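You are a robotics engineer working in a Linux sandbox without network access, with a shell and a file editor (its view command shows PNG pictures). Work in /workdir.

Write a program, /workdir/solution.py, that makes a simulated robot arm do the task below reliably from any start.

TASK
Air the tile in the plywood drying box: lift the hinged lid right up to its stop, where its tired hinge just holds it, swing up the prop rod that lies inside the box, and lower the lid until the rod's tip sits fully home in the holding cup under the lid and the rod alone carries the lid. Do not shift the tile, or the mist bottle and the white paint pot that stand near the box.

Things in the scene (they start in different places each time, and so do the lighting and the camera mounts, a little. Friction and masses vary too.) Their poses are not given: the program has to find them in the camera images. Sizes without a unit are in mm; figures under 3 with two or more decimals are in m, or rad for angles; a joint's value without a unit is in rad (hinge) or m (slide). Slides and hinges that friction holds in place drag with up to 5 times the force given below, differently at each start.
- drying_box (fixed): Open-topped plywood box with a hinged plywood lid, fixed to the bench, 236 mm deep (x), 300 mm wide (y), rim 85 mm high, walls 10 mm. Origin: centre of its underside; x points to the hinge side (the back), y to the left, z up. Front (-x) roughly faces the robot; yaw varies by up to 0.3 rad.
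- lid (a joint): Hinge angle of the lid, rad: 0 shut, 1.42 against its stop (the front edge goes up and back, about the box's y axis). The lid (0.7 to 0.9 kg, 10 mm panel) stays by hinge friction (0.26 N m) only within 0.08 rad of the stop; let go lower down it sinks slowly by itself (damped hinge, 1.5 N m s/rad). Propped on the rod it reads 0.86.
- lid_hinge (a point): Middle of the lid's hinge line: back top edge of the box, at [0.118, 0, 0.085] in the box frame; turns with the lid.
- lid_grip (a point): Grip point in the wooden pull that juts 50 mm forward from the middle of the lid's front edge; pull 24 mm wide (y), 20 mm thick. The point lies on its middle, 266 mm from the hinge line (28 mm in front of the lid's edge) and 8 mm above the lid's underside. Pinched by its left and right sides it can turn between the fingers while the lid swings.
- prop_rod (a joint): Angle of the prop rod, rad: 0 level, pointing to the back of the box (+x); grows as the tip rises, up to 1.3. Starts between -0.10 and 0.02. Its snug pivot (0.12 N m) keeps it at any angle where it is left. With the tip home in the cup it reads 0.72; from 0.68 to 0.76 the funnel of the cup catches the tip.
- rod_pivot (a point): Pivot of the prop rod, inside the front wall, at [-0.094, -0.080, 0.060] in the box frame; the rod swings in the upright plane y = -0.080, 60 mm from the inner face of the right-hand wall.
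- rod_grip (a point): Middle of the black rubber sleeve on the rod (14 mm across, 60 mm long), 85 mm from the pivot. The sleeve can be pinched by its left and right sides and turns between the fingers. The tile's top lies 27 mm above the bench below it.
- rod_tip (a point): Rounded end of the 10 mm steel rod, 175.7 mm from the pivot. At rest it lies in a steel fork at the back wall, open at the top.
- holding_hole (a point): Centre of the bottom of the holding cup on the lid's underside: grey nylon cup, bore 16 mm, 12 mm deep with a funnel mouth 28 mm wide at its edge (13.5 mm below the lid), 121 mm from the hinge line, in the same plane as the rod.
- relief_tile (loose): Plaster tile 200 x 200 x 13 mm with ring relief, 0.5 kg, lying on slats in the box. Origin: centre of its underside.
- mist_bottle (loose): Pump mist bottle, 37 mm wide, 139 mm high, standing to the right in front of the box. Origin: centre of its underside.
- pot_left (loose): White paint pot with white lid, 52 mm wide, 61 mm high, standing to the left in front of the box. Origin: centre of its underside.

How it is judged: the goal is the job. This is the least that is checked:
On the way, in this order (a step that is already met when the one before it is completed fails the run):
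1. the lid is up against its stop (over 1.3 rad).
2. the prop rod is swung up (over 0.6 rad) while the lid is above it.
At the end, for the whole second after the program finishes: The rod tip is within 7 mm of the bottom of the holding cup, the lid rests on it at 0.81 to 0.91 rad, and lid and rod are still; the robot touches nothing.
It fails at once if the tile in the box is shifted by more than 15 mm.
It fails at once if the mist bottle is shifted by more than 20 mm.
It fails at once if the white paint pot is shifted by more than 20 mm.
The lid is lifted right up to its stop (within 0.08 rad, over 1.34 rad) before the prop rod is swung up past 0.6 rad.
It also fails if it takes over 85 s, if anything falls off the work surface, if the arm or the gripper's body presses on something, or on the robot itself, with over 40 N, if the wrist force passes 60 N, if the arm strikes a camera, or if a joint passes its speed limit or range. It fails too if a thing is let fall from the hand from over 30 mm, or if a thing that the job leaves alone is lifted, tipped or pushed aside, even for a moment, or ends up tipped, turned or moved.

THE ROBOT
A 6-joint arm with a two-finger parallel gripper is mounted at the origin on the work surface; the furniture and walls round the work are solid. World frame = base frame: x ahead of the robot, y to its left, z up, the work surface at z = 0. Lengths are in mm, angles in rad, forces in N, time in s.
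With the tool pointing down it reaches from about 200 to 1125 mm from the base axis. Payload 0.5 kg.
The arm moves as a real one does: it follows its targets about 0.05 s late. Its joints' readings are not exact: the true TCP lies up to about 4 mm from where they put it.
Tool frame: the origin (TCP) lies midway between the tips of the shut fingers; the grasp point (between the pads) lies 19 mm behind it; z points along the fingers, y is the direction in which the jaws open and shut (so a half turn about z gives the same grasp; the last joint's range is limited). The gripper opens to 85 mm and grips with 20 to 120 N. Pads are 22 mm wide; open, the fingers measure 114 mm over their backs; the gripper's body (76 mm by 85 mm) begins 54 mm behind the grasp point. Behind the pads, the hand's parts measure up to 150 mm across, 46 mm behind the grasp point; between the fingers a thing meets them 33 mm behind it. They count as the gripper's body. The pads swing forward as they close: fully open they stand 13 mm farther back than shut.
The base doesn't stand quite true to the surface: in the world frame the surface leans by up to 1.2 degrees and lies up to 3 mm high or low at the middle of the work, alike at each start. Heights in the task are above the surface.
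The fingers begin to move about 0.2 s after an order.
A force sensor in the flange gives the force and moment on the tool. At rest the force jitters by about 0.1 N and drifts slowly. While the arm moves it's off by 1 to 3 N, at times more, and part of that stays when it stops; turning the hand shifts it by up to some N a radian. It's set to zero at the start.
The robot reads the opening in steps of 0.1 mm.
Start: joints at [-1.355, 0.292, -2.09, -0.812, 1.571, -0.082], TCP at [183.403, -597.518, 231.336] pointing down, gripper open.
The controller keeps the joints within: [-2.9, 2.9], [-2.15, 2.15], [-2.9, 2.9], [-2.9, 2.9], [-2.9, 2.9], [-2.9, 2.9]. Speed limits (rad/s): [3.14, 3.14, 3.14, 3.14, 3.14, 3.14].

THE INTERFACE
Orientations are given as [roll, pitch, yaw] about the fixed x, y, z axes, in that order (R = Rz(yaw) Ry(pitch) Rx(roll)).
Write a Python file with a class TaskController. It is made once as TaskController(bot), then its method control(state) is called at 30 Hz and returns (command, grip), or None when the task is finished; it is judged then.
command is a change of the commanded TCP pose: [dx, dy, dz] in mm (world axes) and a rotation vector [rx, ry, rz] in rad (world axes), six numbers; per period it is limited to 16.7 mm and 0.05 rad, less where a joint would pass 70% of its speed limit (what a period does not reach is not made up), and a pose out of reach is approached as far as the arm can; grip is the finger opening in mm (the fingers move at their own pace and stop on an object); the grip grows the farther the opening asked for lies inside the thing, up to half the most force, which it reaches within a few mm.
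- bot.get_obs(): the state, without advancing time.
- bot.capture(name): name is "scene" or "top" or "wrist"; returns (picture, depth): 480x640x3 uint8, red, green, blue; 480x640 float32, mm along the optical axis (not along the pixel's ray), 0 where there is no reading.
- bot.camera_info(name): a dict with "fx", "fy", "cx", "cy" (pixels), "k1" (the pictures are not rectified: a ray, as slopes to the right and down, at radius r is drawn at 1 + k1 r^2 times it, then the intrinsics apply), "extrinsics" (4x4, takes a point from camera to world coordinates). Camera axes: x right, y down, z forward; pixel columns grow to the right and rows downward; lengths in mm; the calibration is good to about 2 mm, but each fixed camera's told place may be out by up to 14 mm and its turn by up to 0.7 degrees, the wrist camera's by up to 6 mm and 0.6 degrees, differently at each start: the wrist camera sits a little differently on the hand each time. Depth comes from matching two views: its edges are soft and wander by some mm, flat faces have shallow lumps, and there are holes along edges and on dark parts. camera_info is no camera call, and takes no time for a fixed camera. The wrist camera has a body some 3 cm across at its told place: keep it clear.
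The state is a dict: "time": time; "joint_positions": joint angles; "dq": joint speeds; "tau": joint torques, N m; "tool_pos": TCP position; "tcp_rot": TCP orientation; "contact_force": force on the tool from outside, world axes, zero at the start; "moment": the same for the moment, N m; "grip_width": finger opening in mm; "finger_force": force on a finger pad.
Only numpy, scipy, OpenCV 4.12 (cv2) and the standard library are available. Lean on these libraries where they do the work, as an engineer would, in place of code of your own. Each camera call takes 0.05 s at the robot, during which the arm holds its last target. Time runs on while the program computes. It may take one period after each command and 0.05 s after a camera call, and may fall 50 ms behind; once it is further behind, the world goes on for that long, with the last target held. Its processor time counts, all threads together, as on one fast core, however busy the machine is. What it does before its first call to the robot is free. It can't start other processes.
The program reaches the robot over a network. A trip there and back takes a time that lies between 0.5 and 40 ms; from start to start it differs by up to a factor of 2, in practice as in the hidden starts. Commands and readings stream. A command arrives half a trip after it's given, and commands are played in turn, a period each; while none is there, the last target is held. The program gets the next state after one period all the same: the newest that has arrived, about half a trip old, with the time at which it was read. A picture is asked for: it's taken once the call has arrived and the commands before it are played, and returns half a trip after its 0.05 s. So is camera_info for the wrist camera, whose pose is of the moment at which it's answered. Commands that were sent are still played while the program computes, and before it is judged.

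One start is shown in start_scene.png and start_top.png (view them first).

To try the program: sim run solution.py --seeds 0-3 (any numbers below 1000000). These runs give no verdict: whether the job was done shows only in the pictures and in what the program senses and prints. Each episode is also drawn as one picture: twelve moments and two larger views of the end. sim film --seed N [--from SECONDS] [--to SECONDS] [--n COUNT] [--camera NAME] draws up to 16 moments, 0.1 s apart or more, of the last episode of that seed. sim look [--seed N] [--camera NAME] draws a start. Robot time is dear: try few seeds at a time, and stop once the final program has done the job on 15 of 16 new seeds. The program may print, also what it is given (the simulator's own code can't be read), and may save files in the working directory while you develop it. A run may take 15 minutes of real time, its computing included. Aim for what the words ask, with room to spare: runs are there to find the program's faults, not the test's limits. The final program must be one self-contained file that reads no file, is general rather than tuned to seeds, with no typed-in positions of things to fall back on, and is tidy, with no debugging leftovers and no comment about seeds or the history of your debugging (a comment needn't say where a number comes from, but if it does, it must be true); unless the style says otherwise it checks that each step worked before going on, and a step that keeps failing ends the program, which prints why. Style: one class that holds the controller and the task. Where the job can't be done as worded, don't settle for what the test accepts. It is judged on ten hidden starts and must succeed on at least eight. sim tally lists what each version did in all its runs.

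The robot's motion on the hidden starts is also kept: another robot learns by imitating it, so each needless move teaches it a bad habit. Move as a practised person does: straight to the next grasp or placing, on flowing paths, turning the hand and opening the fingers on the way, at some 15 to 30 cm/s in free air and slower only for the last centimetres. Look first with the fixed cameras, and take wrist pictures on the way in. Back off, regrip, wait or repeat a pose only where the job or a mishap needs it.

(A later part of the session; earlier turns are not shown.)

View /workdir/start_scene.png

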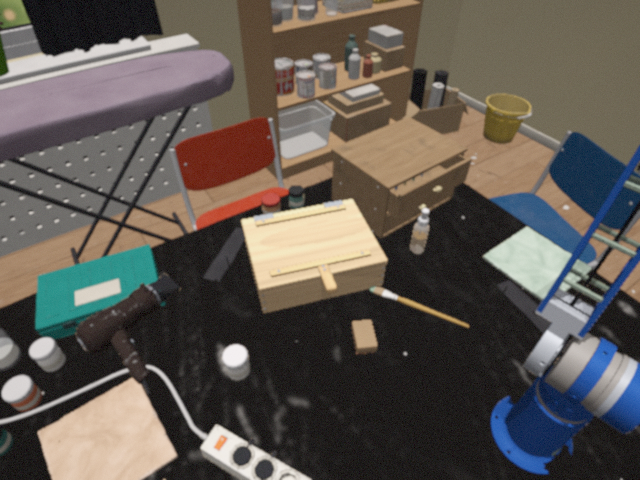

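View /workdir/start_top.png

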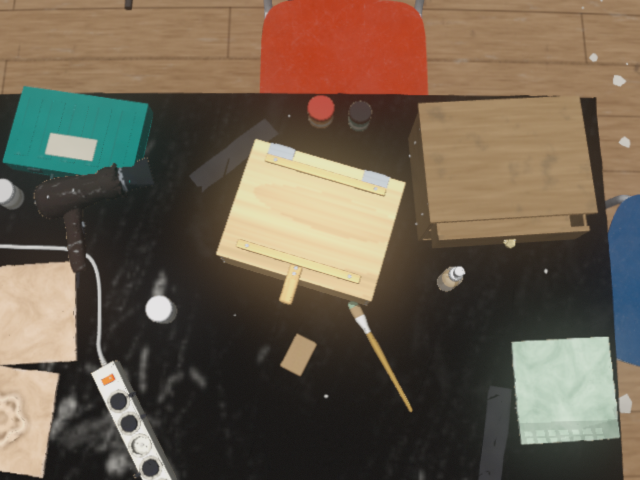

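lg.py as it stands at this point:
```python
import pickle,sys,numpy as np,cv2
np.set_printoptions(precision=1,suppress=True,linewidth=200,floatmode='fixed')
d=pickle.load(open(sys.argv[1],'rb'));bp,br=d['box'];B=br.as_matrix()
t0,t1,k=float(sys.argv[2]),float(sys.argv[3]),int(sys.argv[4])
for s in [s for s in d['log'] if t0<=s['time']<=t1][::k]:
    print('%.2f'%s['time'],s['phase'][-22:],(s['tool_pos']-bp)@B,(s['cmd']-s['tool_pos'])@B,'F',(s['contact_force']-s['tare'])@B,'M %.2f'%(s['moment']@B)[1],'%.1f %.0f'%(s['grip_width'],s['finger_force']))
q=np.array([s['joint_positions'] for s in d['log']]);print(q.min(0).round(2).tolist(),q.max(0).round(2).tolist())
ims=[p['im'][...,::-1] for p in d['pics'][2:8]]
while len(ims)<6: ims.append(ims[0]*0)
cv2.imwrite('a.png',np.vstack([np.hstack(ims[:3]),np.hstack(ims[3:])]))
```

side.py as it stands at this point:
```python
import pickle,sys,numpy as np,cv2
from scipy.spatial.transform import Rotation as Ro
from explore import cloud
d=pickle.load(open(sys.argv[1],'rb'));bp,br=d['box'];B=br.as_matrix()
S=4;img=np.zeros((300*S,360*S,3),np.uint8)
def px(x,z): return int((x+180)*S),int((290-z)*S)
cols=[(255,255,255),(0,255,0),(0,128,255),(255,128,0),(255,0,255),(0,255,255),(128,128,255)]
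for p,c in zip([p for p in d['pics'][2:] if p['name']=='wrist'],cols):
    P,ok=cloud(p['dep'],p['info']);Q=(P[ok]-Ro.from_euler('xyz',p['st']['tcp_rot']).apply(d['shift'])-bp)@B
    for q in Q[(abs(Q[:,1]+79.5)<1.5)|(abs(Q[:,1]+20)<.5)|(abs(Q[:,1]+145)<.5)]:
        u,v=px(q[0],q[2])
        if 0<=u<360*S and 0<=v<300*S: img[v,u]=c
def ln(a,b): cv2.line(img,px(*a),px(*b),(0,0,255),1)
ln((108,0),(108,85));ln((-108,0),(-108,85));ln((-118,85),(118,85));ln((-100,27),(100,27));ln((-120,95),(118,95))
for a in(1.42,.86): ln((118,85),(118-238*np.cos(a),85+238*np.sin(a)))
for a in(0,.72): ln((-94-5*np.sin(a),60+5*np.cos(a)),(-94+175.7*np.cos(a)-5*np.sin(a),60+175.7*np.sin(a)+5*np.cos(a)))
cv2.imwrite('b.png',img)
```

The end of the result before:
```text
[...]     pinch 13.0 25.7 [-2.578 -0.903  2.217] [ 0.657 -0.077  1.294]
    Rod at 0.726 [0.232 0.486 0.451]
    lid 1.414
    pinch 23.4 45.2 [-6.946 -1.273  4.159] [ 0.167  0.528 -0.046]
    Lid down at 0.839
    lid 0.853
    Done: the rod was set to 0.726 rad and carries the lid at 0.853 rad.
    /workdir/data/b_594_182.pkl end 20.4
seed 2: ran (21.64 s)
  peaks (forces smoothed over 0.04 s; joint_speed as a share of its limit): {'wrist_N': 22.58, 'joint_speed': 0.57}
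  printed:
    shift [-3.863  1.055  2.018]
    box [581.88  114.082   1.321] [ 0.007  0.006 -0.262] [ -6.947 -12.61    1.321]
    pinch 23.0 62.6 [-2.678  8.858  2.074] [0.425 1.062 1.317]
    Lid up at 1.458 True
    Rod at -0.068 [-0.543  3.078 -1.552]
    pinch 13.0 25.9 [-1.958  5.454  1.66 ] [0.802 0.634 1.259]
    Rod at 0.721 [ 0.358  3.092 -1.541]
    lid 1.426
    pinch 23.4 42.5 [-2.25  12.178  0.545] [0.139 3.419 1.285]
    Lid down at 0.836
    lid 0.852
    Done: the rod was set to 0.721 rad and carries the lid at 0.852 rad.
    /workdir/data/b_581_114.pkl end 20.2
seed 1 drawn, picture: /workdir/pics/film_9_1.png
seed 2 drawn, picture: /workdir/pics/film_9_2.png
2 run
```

View /workdir/pics/film_9_2.png

```bash
cd /workdir; python3 lg.py data/b_581_114.pkl 3.8 21 3; python3 side.py data/b_581_114.pkl; sim film --seed 2 --from 5.5 --to 20.5 --n 16 --camera wrist
```

View /workdir/b.png

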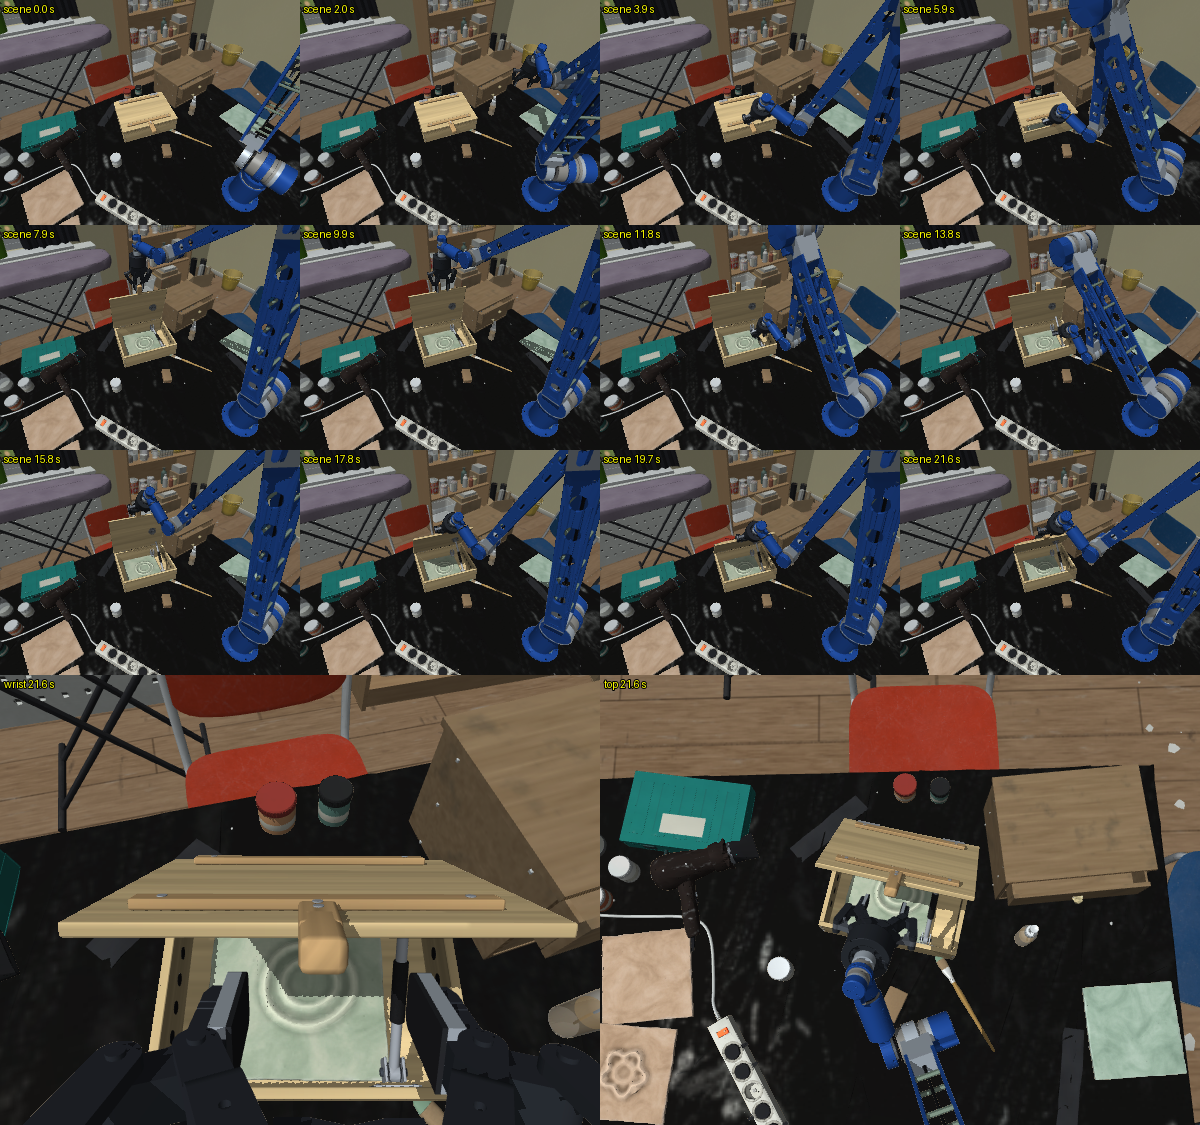

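```text
3.82 take_shut_lid/move [-188.1    8.4  193.8] [ 1.3  0.3 -3.6] F [-1.8  1.9  1.5] M 0.25 58.0 0
3.92 take_shut_lid/move [-186.5    9.1  193.2] [  1.6  -1.3 -10.1] F [-1.9  2.2  2.1] M 0.25 58.0 0
4.02 take_shut_lid/move [-181.9   10.9  188.8] [  0.6  -4.6 -18.7] F [-0.9  2.2  0.7] M 0.22 58.0 0
4.12 take_shut_lid/move [-178.1   10.4  176.7] [  2.7  -6.1 -25.1] F [-2.3  1.1  2.8] M 0.27 58.0 0
4.22 take_shut_lid/move [-172.4    8.7  158.5] [  5.6  -6.5 -29.8] F [-1.3  2.4  1.7] M 0.28 58.0 0
4.32 take_shut_lid/move [-164.3    6.6  134.8] [  6.0  -5.6 -24.9] F [-0.9  2.3  1.1] M 0.33 58.0 0
4.42 take_shut_lid/move [-158.7    3.0  111.9] [  7.1  -2.7 -14.9] F [-3.8  0.4 -0.4] M 0.40 58.0 0
4.52 take_shut_lid/move [-152.9    1.5   97.2] [ 5.7 -1.4 -7.6] F [-2.9  2.0  2.5] M 0.37 58.0 0
4.62 take_shut_lid/move [-148.4    1.3   89.1] [ 4.3 -1.2 -4.7] F [-1.0  1.5  1.6] M 0.36 58.0 0
4.72 take_shut_lid/move [-145.0    1.3   85.1] [ 3.7 -1.3 -4.8] F [-0.8  2.0  2.1] M 0.37 58.0 0
4.82 take_shut_lid/pinch [-141.9    0.9   81.2] [ 0.9 -0.9 -1.4] F [0.0 0.0 0.0] M 0.39 58.0 0
4.92 take_shut_lid/pinch [-141.0    0.2   80.3] [ 0.1 -0.3 -0.5] F [-0.3 -0.5  0.4] M 0.36 58.0 0
5.02 take_shut_lid/pinch [-140.8   -0.2   80.3] [-0.3  0.2 -0.8] F [-0.2  0.5 -0.2] M 0.36 58.0 0
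5.12 take_shut_lid/pinch [-140.5   -0.4   80.5] [-0.7  0.5 -1.3] F [ 0.2 -0.3  0.0] M 0.37 48.5 0
5.22 take_shut_lid/pinch [-140.4   -0.4   80.7] [-0.9  0.6 -1.8] F [-0.4 -0.2  0.0] M 0.36 33.5 0
5.32 take_shut_lid/pinch [-140.5    1.1   81.1] [-0.8 -0.8 -2.1] F [-5.4  8.3  2.6] M 0.86 23.0 63
5.42 se_lid/swing_lid/swing [-140.5    1.1   81.1] [-0.9 -0.5 -0.1] F [-5.0  7.8  2.2] M 0.79 23.0 63
5.52 se_lid/swing_lid/swing [-140.6    1.0   81.1] [-0.7 -0.1  7.7] F [-1.6  7.5  0.7] M 0.15 23.0 62
5.62 se_lid/swing_lid/swing [-140.7    1.0   84.7] [ 0.5  0.1 17.9] F [ 2.7  1.4 -7.1] M 0.05 23.0 61
5.72 se_lid/swing_lid/swing [-140.3    0.9   95.6] [ 2.5  0.2 23.6] F [  8.3   1.2 -11.7] M 0.52 23.0 61
5.82 se_lid/swing_lid/swing [-138.8    0.7  111.2] [ 4.7  0.5 24.2] F [  7.5   3.9 -14.8] M 1.34 22.9 60
5.92 se_lid/swing_lid/swing [-136.0    0.6  127.4] [ 6.8  0.7 23.9] F [  5.9   3.4 -16.0] M 1.50 23.0 61
6.02 se_lid/swing_lid/swing [-132.3    0.6  143.1] [ 8.8  0.8 23.8] F [  3.4   5.4 -16.4] M 1.70 23.0 61
6.12 se_lid/swing_lid/swing [-127.8    0.5  158.1] [10.9  1.0 24.0] F [  2.4   5.5 -16.8] M 1.77 23.0 61
6.22 se_lid/swing_lid/swing [-122.5    0.5  172.6] [13.1  1.3 24.2] F [  0.4   5.6 -14.7] M 2.27 23.0 62
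6.32 se_lid/swing_lid/swing [-116.5    0.6  186.2] [15.5  1.4 24.8] F [ -3.2   6.0 -13.9] M 2.54 23.0 62
6.42 se_lid/swing_lid/swing [-109.9    0.6  199.2] [17.9  1.6 25.6] F [ -9.1   4.3 -11.0] M 3.20 23.0 63
6.52 se_lid/swing_lid/swing [-102.5    0.7  211.7] [20.0  1.6 26.5] F [-15.0   1.8  -4.6] M 4.01 23.0 64
6.62 se_lid/swing_lid/swing [-94.0   0.8 224.3] [21.8  1.5 26.9] F [-21.6  -2.0  -1.1] M 5.01 23.0 65
6.72 se_lid/swing_lid/swing [-84.2   0.9 236.9] [22.9  1.2 26.8] F [-19.5   1.8  -1.8] M 4.72 23.0 65
6.82 se_lid/swing_lid/swing [-72.8   1.0 249.8] [23.3  1.1 25.5] F [-16.0   1.5   0.6] M 4.17 23.0 65
6.92 se_lid/swing_lid/swing [-60.3   1.2 262.1] [23.3  0.6 24.3] F [-23.8  -3.4   8.3] M 5.18 23.0 66
7.02 se_lid/swing_lid/swing [-47.0   1.3 273.7] [23.2  0.2 22.8] F [-17.6  -0.2   1.7] M 4.29 23.0 66
7.12 se_lid/swing_lid/swing [-33.8   1.4 284.1] [24.6  0.4 20.4] F [  4.9  12.0 -23.8] M 1.02 23.0 62
7.22 se_lid/swing_lid/swing [-19.6   1.7 293.6] [25.4  0.5 18.0] F [-9.3  4.2 -8.6] M 3.00 23.0 65
7.32 se_lid/swing_lid/swing [ -3.9   1.9 302.6] [24.9  0.3 15.7] F [-12.6   1.4  -6.3] M 3.08 23.0 65
7.42 se_lid/swing_lid/swing [ 11.6   2.1 310.2] [25.0  0.1 13.6] F [-8.7  2.3 -7.6] M 2.67 23.0 66
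7.52 se_lid/swing_lid/swing [ 27.7   2.4 316.8] [24.9 -0.1 11.5] F [-7.6  3.3 -5.6] M 2.58 23.0 66
7.62 se_lid/swing_lid/swing [ 44.1   2.6 322.3] [23.3 -0.3  9.5] F [-10.1   1.5  -2.5] M 2.78 23.0 67
7.72 se_lid/swing_lid/swing [ 59.7   2.9 326.5] [17.3 -0.6  7.1] F [-8.3  2.7 -4.7] M 2.42 23.0 67
7.82 se_lid/swing_lid/swing [ 70.7   3.0 328.8] [10.2 -0.7  5.3] F [-8.3  3.0 -2.7] M 2.45 23.0 68
7.92 se_lid/swing_lid/swing [ 75.6   3.1 329.7] [ 7.0 -0.7  4.7] F [-6.8  2.8 -3.0] M 2.33 23.0 68
8.02 se_lid/swing_lid/swing [ 76.8   3.1 329.9] [ 7.6 -0.7  4.7] F [-7.0  2.8 -2.0] M 2.26 23.0 68
8.12 se_lid/swing_lid/swing [ 78.4   3.1 330.1] [ 7.7 -0.6  4.7] F [-6.7  3.5 -2.7] M 2.13 23.0 68
8.22 se_lid/swing_lid/swing [ 80.0   3.2 330.4] [ 7.8 -0.6  4.7] F [-8.0  2.5 -3.1] M 2.45 23.0 68
8.32 se_lid/swing_lid/swing [ 81.8   3.2 330.7] [ 7.7 -0.5  4.6] F [-6.9  2.9 -3.6] M 2.25 23.0 68
8.42 se_lid/swing_lid/swing [ 83.5   3.2 330.9] [ 7.7 -0.5  4.6] F [-5.8  2.7 -3.6] M 1.97 23.0 68
8.52 se_lid/swing_lid/swing [ 85.3   3.2 331.1] [ 7.7 -0.5  4.5] F [-7.1  2.1 -2.7] M 2.38 23.0 68
8.62 se_lid/swing_lid/swing [ 87.2   3.3 331.4] [ 7.6 -0.5  4.3] F [-6.9  1.9 -3.8] M 2.14 23.0 68
8.72 se_lid/swing_lid/swing [ 88.9   3.3 331.6] [ 7.7 -0.6  4.3] F [-7.2  2.1 -2.9] M 2.28 23.0 68
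8.82 se_lid/swing_lid/swing [ 90.7   3.3 331.8] [ 7.5 -0.6  4.2] F [-6.4  1.9 -2.6] M 2.31 23.0 68
8.92 se_lid/swing_lid/swing [ 92.6   3.4 332.0] [ 7.5 -0.5  4.1] F [-6.0  2.9 -3.9] M 2.02 23.0 68
9.02 se_lid/swing_lid/swing [ 94.2   3.4 332.1] [ 7.5 -0.5  4.1] F [-7.9  2.0 -1.9] M 2.43 23.0 69
9.12 raise_lid/release [ 95.4   3.4 332.2] [ 7.2 -0.6  4.1] F [-16.1   0.7   2.9] M 3.58 23.0 69
9.22 raise_lid/release [ 95.4   3.4 332.2] [ 6.2 -0.8  4.1] F [-16.8  -0.1   0.9] M 3.42 23.0 69
9.32 raise_lid/release [ 95.4   3.4 332.2] [ 5.1 -1.0  4.1] F [-17.0  -0.3   1.0] M 3.43 23.0 69
9.42 take_rod/move [ 98.4   2.4 334.3] [1.2 0.0 2.1] F [1.1 0.6 0.6] M -0.10 32.6 0
9.52 take_rod/move [ 99.1   1.6 334.7] [-5.3  0.7  2.7] F [-0.0 -1.0 -1.5] M -0.00 47.5 0
9.62 take_rod/move [ 98.5   0.9 336.5] [-16.4   0.9   2.1] F [ 1.6  0.2 -0.9] M -0.10 57.9 0
9.72 take_rod/move [ 87.8  -1.8 337.7] [-23.5   1.9   1.1] F [ 3.6 -0.4 -0.1] M -0.06 48.5 0
9.82 take_rod/move [ 70.5  -3.9 338.4] [-29.3  -0.0  -3.3] F [ 2.2 -1.4 -2.1] M -0.02 42.0 0
9.92 take_rod/move [ 47.9  -7.7 336.0] [-31.6  -3.5 -10.9] F [ 0.8 -1.0  0.4] M -0.00 42.0 0
10.02 take_rod/move [ 22.6 -14.6 327.0] [-27.5  -5.9 -17.5] F [-1.0  1.2  2.1] M 0.08 42.0 0
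10.12 take_rod/move [  0.4 -23.8 312.1] [-22.4  -7.2 -22.1] F [ 1.3 -1.0 -1.1] M 0.11 42.0 0
10.22 take_rod/move [-17.5 -33.1 292.9] [-17.4  -8.5 -25.3] F [ 1.1 -0.8  0.3] M 0.11 42.0 0
10.32 take_rod/move [-31.8 -42.0 274.5] [-12.3 -10.0 -31.2] F [ 0.8 -0.4 -0.6] M 0.16 42.0 0
10.42 take_rod/move [-41.2 -51.6 252.2] [ -8.5 -10.1 -34.6] F [-0.5 -0.8  0.9] M 0.18 42.0 0
10.52 take_rod/move [-46.8 -61.0 227.0] [ -4.8  -9.1 -36.0] F [0.7 1.2 0.4] M 0.21 42.0 0
10.62 take_rod/move [-48.7 -69.3 200.5] [ -1.4  -6.5 -33.3] F [ 0.9  1.0 -0.8] M 0.24 42.0 0
10.72 take_rod/move [-47.6 -75.5 175.1] [  1.0  -3.2 -25.8] F [ 0.0  1.5 -0.2] M 0.26 42.0 0
10.82 take_rod/move [-44.1 -78.7 155.5] [  1.2  -1.1 -18.1] F [ 0.1 -1.6  0.0] M 0.25 42.0 0
10.92 take_rod/move [-40.3 -79.9 142.5] [ -0.3  -0.1 -11.2] F [ 0.2 -0.4  0.6] M 0.25 42.0 0
11.02 take_rod/look [-38.0 -80.1 135.6] [-2.2  0.1 -5.3] F [ 0.1 -0.5  0.2] M 0.26 42.0 0
11.12 take_rod/move [-37.6 -80.1 134.0] [-2.4  0.1 -4.2] F [0.1 0.3 0.5] M 0.26 42.0 0
11.32 take_rod/move [-38.7 -80.4 133.2] [ 0.7  0.6 -8.4] F [-0.1 -0.6  1.1] M 0.25 42.0 0
11.43 take_rod/move [-38.4 -80.5 128.0] [  4.6   1.1 -13.9] F [0.3 0.7 1.5] M 0.24 42.0 0
11.53 take_rod/move [-36.5 -81.0 116.3] [  9.1   2.2 -18.4] F [-0.2 -0.3 -0.7] M 0.27 42.0 0
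11.62 take_rod/move [-30.3 -80.7 100.2] [ 10.7   2.6 -21.8] F [ 1.1  0.5 -0.3] M 0.25 42.0 0
11.72 take_rod/move [-22.6 -80.4  80.1] [  8.7   2.7 -16.5] F [-0.0  1.3  0.9] M 0.25 42.0 0
11.82 take_rod/move [-16.8 -80.0  63.7] [ 6.6  2.6 -9.2] F [ 0.4 -1.2 -0.1] M 0.24 42.0 0
11.93 take_rod/move [-12.9 -79.5  54.0] [ 5.0  2.4 -5.1] F [ 0.0 -0.2  0.4] M 0.26 42.0 0
12.03 take_rod/move [ -9.6 -78.8  49.2] [ 3.7  1.9 -5.5] F [ 0.5 -0.3 -0.2] M 0.24 42.0 0
12.12 take_rod/pinch [ -6.6 -78.2  44.8] [ 1.2  1.3 -2.3] F [0.0 0.0 0.0] M 0.23 42.0 0
12.22 take_rod/pinch [ -5.6 -78.0  43.2] [ 0.1  1.2 -0.8] F [ 0.2 -0.4  0.4] M 0.25 42.0 0
12.32 take_rod/pinch [ -5.5 -77.9  43.3] [ 0.0  1.6 -1.2] F [-0.1 -0.0 -0.0] M 0.25 42.0 0
12.43 take_rod/pinch [ -5.1 -77.8  43.4] [-0.5  1.9 -1.7] F [-0.0  0.1 -0.2] M 0.25 32.4 0
12.53 take_rod/pinch [ -4.6 -77.7  43.7] [-0.9  1.8 -1.9] F [ 0.4 -0.5 -0.2] M 0.25 17.5 0
12.62 take_rod/pinch [ -4.7 -76.3  43.8] [-0.9  0.4 -2.1] F [-3.3  4.9  1.6] M 0.59 13.0 26
12.72 raise_rod/swing [ -4.7 -76.3  43.8] [-0.5  0.6  1.4] F [-2.6  4.4 -0.0] M 0.72 13.0 26
12.82 raise_rod/swing [ -4.4 -76.3  45.4] [-0.5  0.7  9.3] F [-8.3  4.2 -5.0] M 1.88 13.0 26
12.93 raise_rod/swing [ -4.0 -76.3  53.9] [-2.7  0.9 16.1] F [-6.9  3.7 -9.7] M 1.76 13.0 25
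13.03 raise_rod/swing [ -5.1 -76.4  68.8] [-6.4  1.1 17.3] F [-5.7  3.6 -9.3] M 1.81 13.0 25
13.12 raise_rod/swing [ -9.4 -76.6  84.9] [-7.9  1.3 12.3] F [-3.3  2.8 -9.0] M 1.65 13.0 24
13.22 raise_rod/swing [-14.5 -76.7  96.2] [-6.4  1.5  6.4] F [-1.1  1.6 -9.5] M 1.29 13.0 24
13.32 raise_rod/swing [-17.8 -76.8 101.7] [-4.2  1.6  2.0] F [ 0.6  1.6 -8.2] M 1.01 13.0 24
13.43 raise_rod/swing [-18.7 -76.8 103.2] [-4.1  1.6  1.1] F [ 0.5  0.6 -8.5] M 1.07 13.0 24
13.53 raise_rod/swing [-20.0 -76.8 104.9] [-3.6  1.6  0.0] F [ 1.1  1.5 -7.7] M 0.92 13.0 24
13.62 raise_rod/swing [-21.2 -76.8 106.4] [-3.0  1.6 -1.1] F [ 3.1  0.3 -6.8] M 0.64 13.0 24
13.72 raise_rod/look [-22.0 -76.9 107.4] [-2.5  1.7 -1.9] F [ 3.8 -0.7 -6.4] M 0.30 13.0 24
13.82 raise_rod/release [-22.4 -76.8 107.9] [-2.0  1.6 -2.4] F [ 5.9 -1.9 -4.9] M 0.00 13.0 24
14.03 raise_rod/release [-22.4 -76.8 107.9] [-1.8  1.7 -2.6] F [ 6.0 -1.7 -4.9] M -0.03 13.0 24
14.12 raise_rod/release [-22.4 -76.8 107.9] [-1.6  1.7 -2.7] F [ 6.0 -2.0 -5.1] M -0.04 13.0 24
14.22 take_open_lid/move [-23.0 -76.6 108.1] [-1.4  1.5 -2.4] F [-0.5  0.1 -0.9] M 0.48 22.6 0
14.32 take_open_lid/move [-23.9 -76.3 107.9] [-4.4  1.3  2.3] F [ 0.6  0.7 -0.8] M 0.43 37.6 0
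14.43 take_open_lid/move [-28.4 -76.0 108.3] [-6.9  1.7 11.4] F [ 0.8 -0.6 -1.1] M 0.46 42.0 0
14.53 take_open_lid/move [-35.8 -75.3 115.9] [-7.9  3.1 19.4] F [-1.6 -1.0 -2.0] M 0.47 51.5 0
14.62 take_open_lid/move [-44.4 -73.4 131.0] [-6.7  5.8 26.5] F [-0.9  0.2 -0.5] M 0.48 58.0 0
14.72 take_open_lid/move [-52.2 -69.2 152.1] [-2.6  8.5 32.1] F [-1.2 -0.1 -0.3] M 0.49 58.0 0
14.82 take_open_lid/move [-56.4 -62.3 178.7] [ 2.4  9.7 32.3] F [-0.1  0.1 -0.5] M 0.38 58.0 0
14.93 take_open_lid/move [-58.4 -55.1 205.0] [ 9.1 11.3 32.1] F [-3.6 -0.2 -0.2] M 0.46 58.0 0
15.03 take_open_lid/move [-54.2 -46.3 231.3] [12.9 11.6 31.1] F [-2.1 -2.0 -0.0] M 0.45 58.0 0
15.12 take_open_lid/move [-46.1 -37.2 256.6] [16.2 11.3 29.7] F [-1.5  0.5  1.5] M 0.44 58.0 0
15.22 take_open_lid/move [-34.6 -28.2 280.6] [19.8 10.7 27.8] F [-0.3  0.5  0.4] M 0.44 58.0 0
15.32 take_open_lid/move [-19.6 -19.5 302.6] [23.9  9.6 24.7] F [-2.4  0.3  1.4] M 0.43 58.0 0
15.43 take_open_lid/move [ -1.2 -10.6 321.8] [29.0  6.4 19.2] F [-1.0  0.2  0.6] M 0.43 58.0 0
15.53 take_open_lid/move [ 21.2  -3.0 337.7] [29.8  1.8  8.9] F [-1.7 -2.4 -0.5] M 0.42 58.0 0
15.62 take_open_lid/move [ 44.6   0.9 348.3] [24.6 -1.2 -2.2] F [-0.6 -0.5  1.7] M 0.36 58.0 0
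15.72 take_open_lid/move [ 62.9   2.1 348.5] [18.2 -2.1 -4.4] F [0.1 0.7 0.9] M 0.40 58.0 0
15.82 take_open_lid/move [ 76.3   1.8 345.3] [11.5 -1.9 -3.1] F [-0.8  0.6  0.8] M 0.42 58.0 0
15.93 take_open_lid/move [ 84.9   1.0 342.9] [ 8.7 -1.0 -2.4] F [-0.6  1.2  1.0] M 0.42 58.0 0
16.02 take_open_lid/move [ 91.6   0.2 341.0] [ 4.9 -0.2 -1.6] F [-0.5 -0.0  0.4] M 0.43 58.0 0
16.12 take_open_lid/pinch [ 96.0  -0.5 339.7] [ 0.5  0.5 -0.2] F [ 0.0 -0.4 -0.4] M 0.42 58.0 0
16.23 take_open_lid/pinch [ 96.5  -0.8 339.6] [ 0.1  1.2 -0.2] F [ 0.2 -0.2  0.3] M 0.44 58.0 0
16.32 take_open_lid/pinch [ 96.5  -0.9 339.6] [ 0.1  1.6 -0.2] F [ 0.2  0.1 -0.0] M 0.45 53.3 0
16.43 take_open_lid/pinch [ 97.0  -0.7 340.2] [-0.4  1.7 -1.1] F [ 0.0  0.3 -0.2] M 0.43 38.6 0
16.52 take_open_lid/pinch [ 96.8   3.4 340.7] [-0.2 -2.3 -1.6] F [-0.9 18.3 -1.3] M 0.66 23.9 9
16.62 er_lid/swing_lid/swing [ 96.7   3.4 340.7] [-0.8 -2.1 -1.7] F [-5.3 11.2  0.4] M 0.94 23.4 43
16.73 er_lid/swing_lid/swing [ 96.7   3.4 340.7] [-6.3 -1.5 -2.4] F [-2.2  9.4 -1.2] M 0.74 23.4 42
16.82 er_lid/swing_lid/swing [ 95.4   3.4 340.6] [-16.5  -1.2  -4.2] F [3.3 5.7 1.7] M -0.33 23.3 43
16.93 er_lid/swing_lid/swing [ 87.7   3.2 339.5] [-24.9  -0.9  -6.7] F [6.7 5.9 5.2] M -1.38 23.3 43
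17.02 er_lid/swing_lid/swing [ 72.8   3.0 336.6] [-26.3  -0.4  -8.6] F [8.7 6.1 4.2] M -1.58 23.3 43
17.12 er_lid/swing_lid/swing [ 56.6   2.7 332.4] [-26.1  -0.0 -10.1] F [5.2 4.5 4.3] M -1.61 23.4 43
17.23 er_lid/swing_lid/swing [ 40.8   2.5 327.2] [-25.9   0.3 -11.5] F [5.5 3.3 6.1] M -1.66 23.4 43
17.32 er_lid/swing_lid/swing [ 25.2   2.2 321.1] [-25.5   0.6 -12.9] F [4.6 2.5 8.1] M -1.69 23.4 44
17.43 er_lid/swing_lid/swing [ 10.2   2.0 314.1] [-22.0   0.8 -12.3] F [4.1 1.1 7.4] M -1.66 23.4 44
17.52 er_lid/swing_lid/swing [ -2.8   1.9 307.2] [-15.1   1.0  -9.2] F [4.0 1.5 3.5] M -1.16 23.4 44
17.62 er_lid/swing_lid/swing [-11.5   1.7 302.2] [-10.1   1.2  -6.8] F [ 6.7  1.4 -0.4] M -0.84 23.4 43
17.73 er_lid/swing_lid/swing [-16.1   1.7 299.4] [-9.0  1.3 -6.7] F [ 7.4  1.3 -4.2] M -0.59 23.3 43
17.82 er_lid/swing_lid/swing [-19.6   1.6 297.1] [-9.1  1.5 -7.3] F [ 7.4  1.8 -2.5] M -0.68 23.4 43
17.93 er_lid/swing_lid/swing [-23.0   1.6 294.9] [-9.2  1.6 -7.9] F [ 5.9  0.3 -1.7] M -0.79 23.4 43
18.02 er_lid/swing_lid/swing [-26.4   1.6 292.6] [-8.8  1.7 -8.0] F [ 5.8 -1.1  0.4] M -0.82 23.4 43
18.12 er_lid/swing_lid/swing [-29.5   1.5 290.4] [-7.1  1.7 -6.9] F [4.1 0.1 1.3] M -0.85 23.4 44
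18.23 er_lid/swing_lid/swing [-32.1   1.5 288.5] [-5.9  1.8 -6.2] F [ 4.1 -1.0  2.8] M -0.80 23.4 44
18.32 er_lid/swing_lid/swing [-34.8   1.4 286.5] [-4.5  1.8 -5.2] F [ 2.7 -2.3  4.1] M -0.87 23.4 44
18.43 er_lid/swing_lid/swing [-37.4   1.4 284.5] [-3.4  1.8 -4.3] F [ 1.2 -4.1  5.2] M -0.97 23.4 44
18.52 er_lid/swing_lid/swing [-39.6   1.4 282.8] [-2.6  1.7 -3.7] F [ 0.8 -4.6  4.1] M -0.95 23.4 45
18.62 er_lid/swing_lid/swing [-41.4   1.3 281.3] [-2.3  1.6 -3.3] F [ 1.0 -5.5  5.4] M -0.86 23.4 45
18.73 er_lid/swing_lid/swing [-43.0   1.3 280.0] [-2.1  1.4 -3.1] F [ 1.3 -4.9  5.3] M -0.83 23.4 45
18.82 er_lid/swing_lid/swing [-44.5   1.3 278.8] [-2.1  1.3 -3.0] F [ 2.4 -3.8  4.5] M -1.08 23.4 45
18.93 er_lid/swing_lid/swing [-44.8   1.3 278.6] [-3.1  1.1 -3.9] F [ 6.9 -4.3  5.0] M -1.62 23.4 44
19.02 er_lid/swing_lid/swing [-45.0   1.3 278.4] [-4.2  1.0 -5.0] F [ 9.7 -4.0  6.0] M -2.02 23.4 44
19.12 leave/release [-45.1   1.3 278.3] [-4.6  0.8 -5.7] F [12.2 -4.1  7.8] M -2.35 23.4 44
19.23 leave/release [-45.2   1.3 278.2] [-3.9  0.7 -5.1] F [11.4 -4.0  9.3] M -2.36 23.4 44
19.32 leave/release [-45.2   1.3 278.2] [-3.3  0.5 -4.6] F [11.2 -3.9  9.2] M -2.38 23.4 44
19.43 leave/move [-48.1   1.4 274.3] [-0.3  0.4 -0.2] F [-0.6  0.1 -1.4] M 0.51 32.9 0
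19.52 leave/move [-49.3   1.1 273.1] [-1.9  0.7  5.6] F [-0.3 -0.2  0.5] M 0.45 47.9 0
19.62 leave/move [-51.6   1.6 272.9] [-5.5  0.3 15.6] F [ 0.7 -0.5 -1.6] M 0.46 57.9 0
19.73 leave/move [-56.9   1.7 282.1] [-9.1  0.2 21.3] F [ 0.4 -1.1 -0.3] M 0.43 58.0 0
19.82 leave/move [-65.5   1.7 296.9] [-9.7  0.2 22.0] F [ 0.5  0.1 -0.4] M 0.44 58.0 0
19.93 leave/move [-74.9   1.9 314.0] [-6.5 -0.0 15.2] F [-1.9 -0.1  0.1] M 0.41 58.0 0
20.02 leave/move [-81.8   1.8 325.5] [-2.7  0.1  8.9] F [-0.7 -0.2  0.7] M 0.42 58.0 0
20.12 leave/look [-85.5   1.4 331.3] [0.5 0.5 3.7] F [-0.4 -0.1 -0.1] M 0.42 58.0 0
20.23  [-86.1   1.1 332.9] [1.1 0.8 2.2] F [-0.4  0.4 -0.8] M 0.43 58.0 0
[-1.35, -0.03, -2.71, -2.59, 1.2, -0.08] [0.39, 0.86, -1.83, -0.48, 1.62, 0.58]
picture: /workdir/pics/part_1_2.png
```

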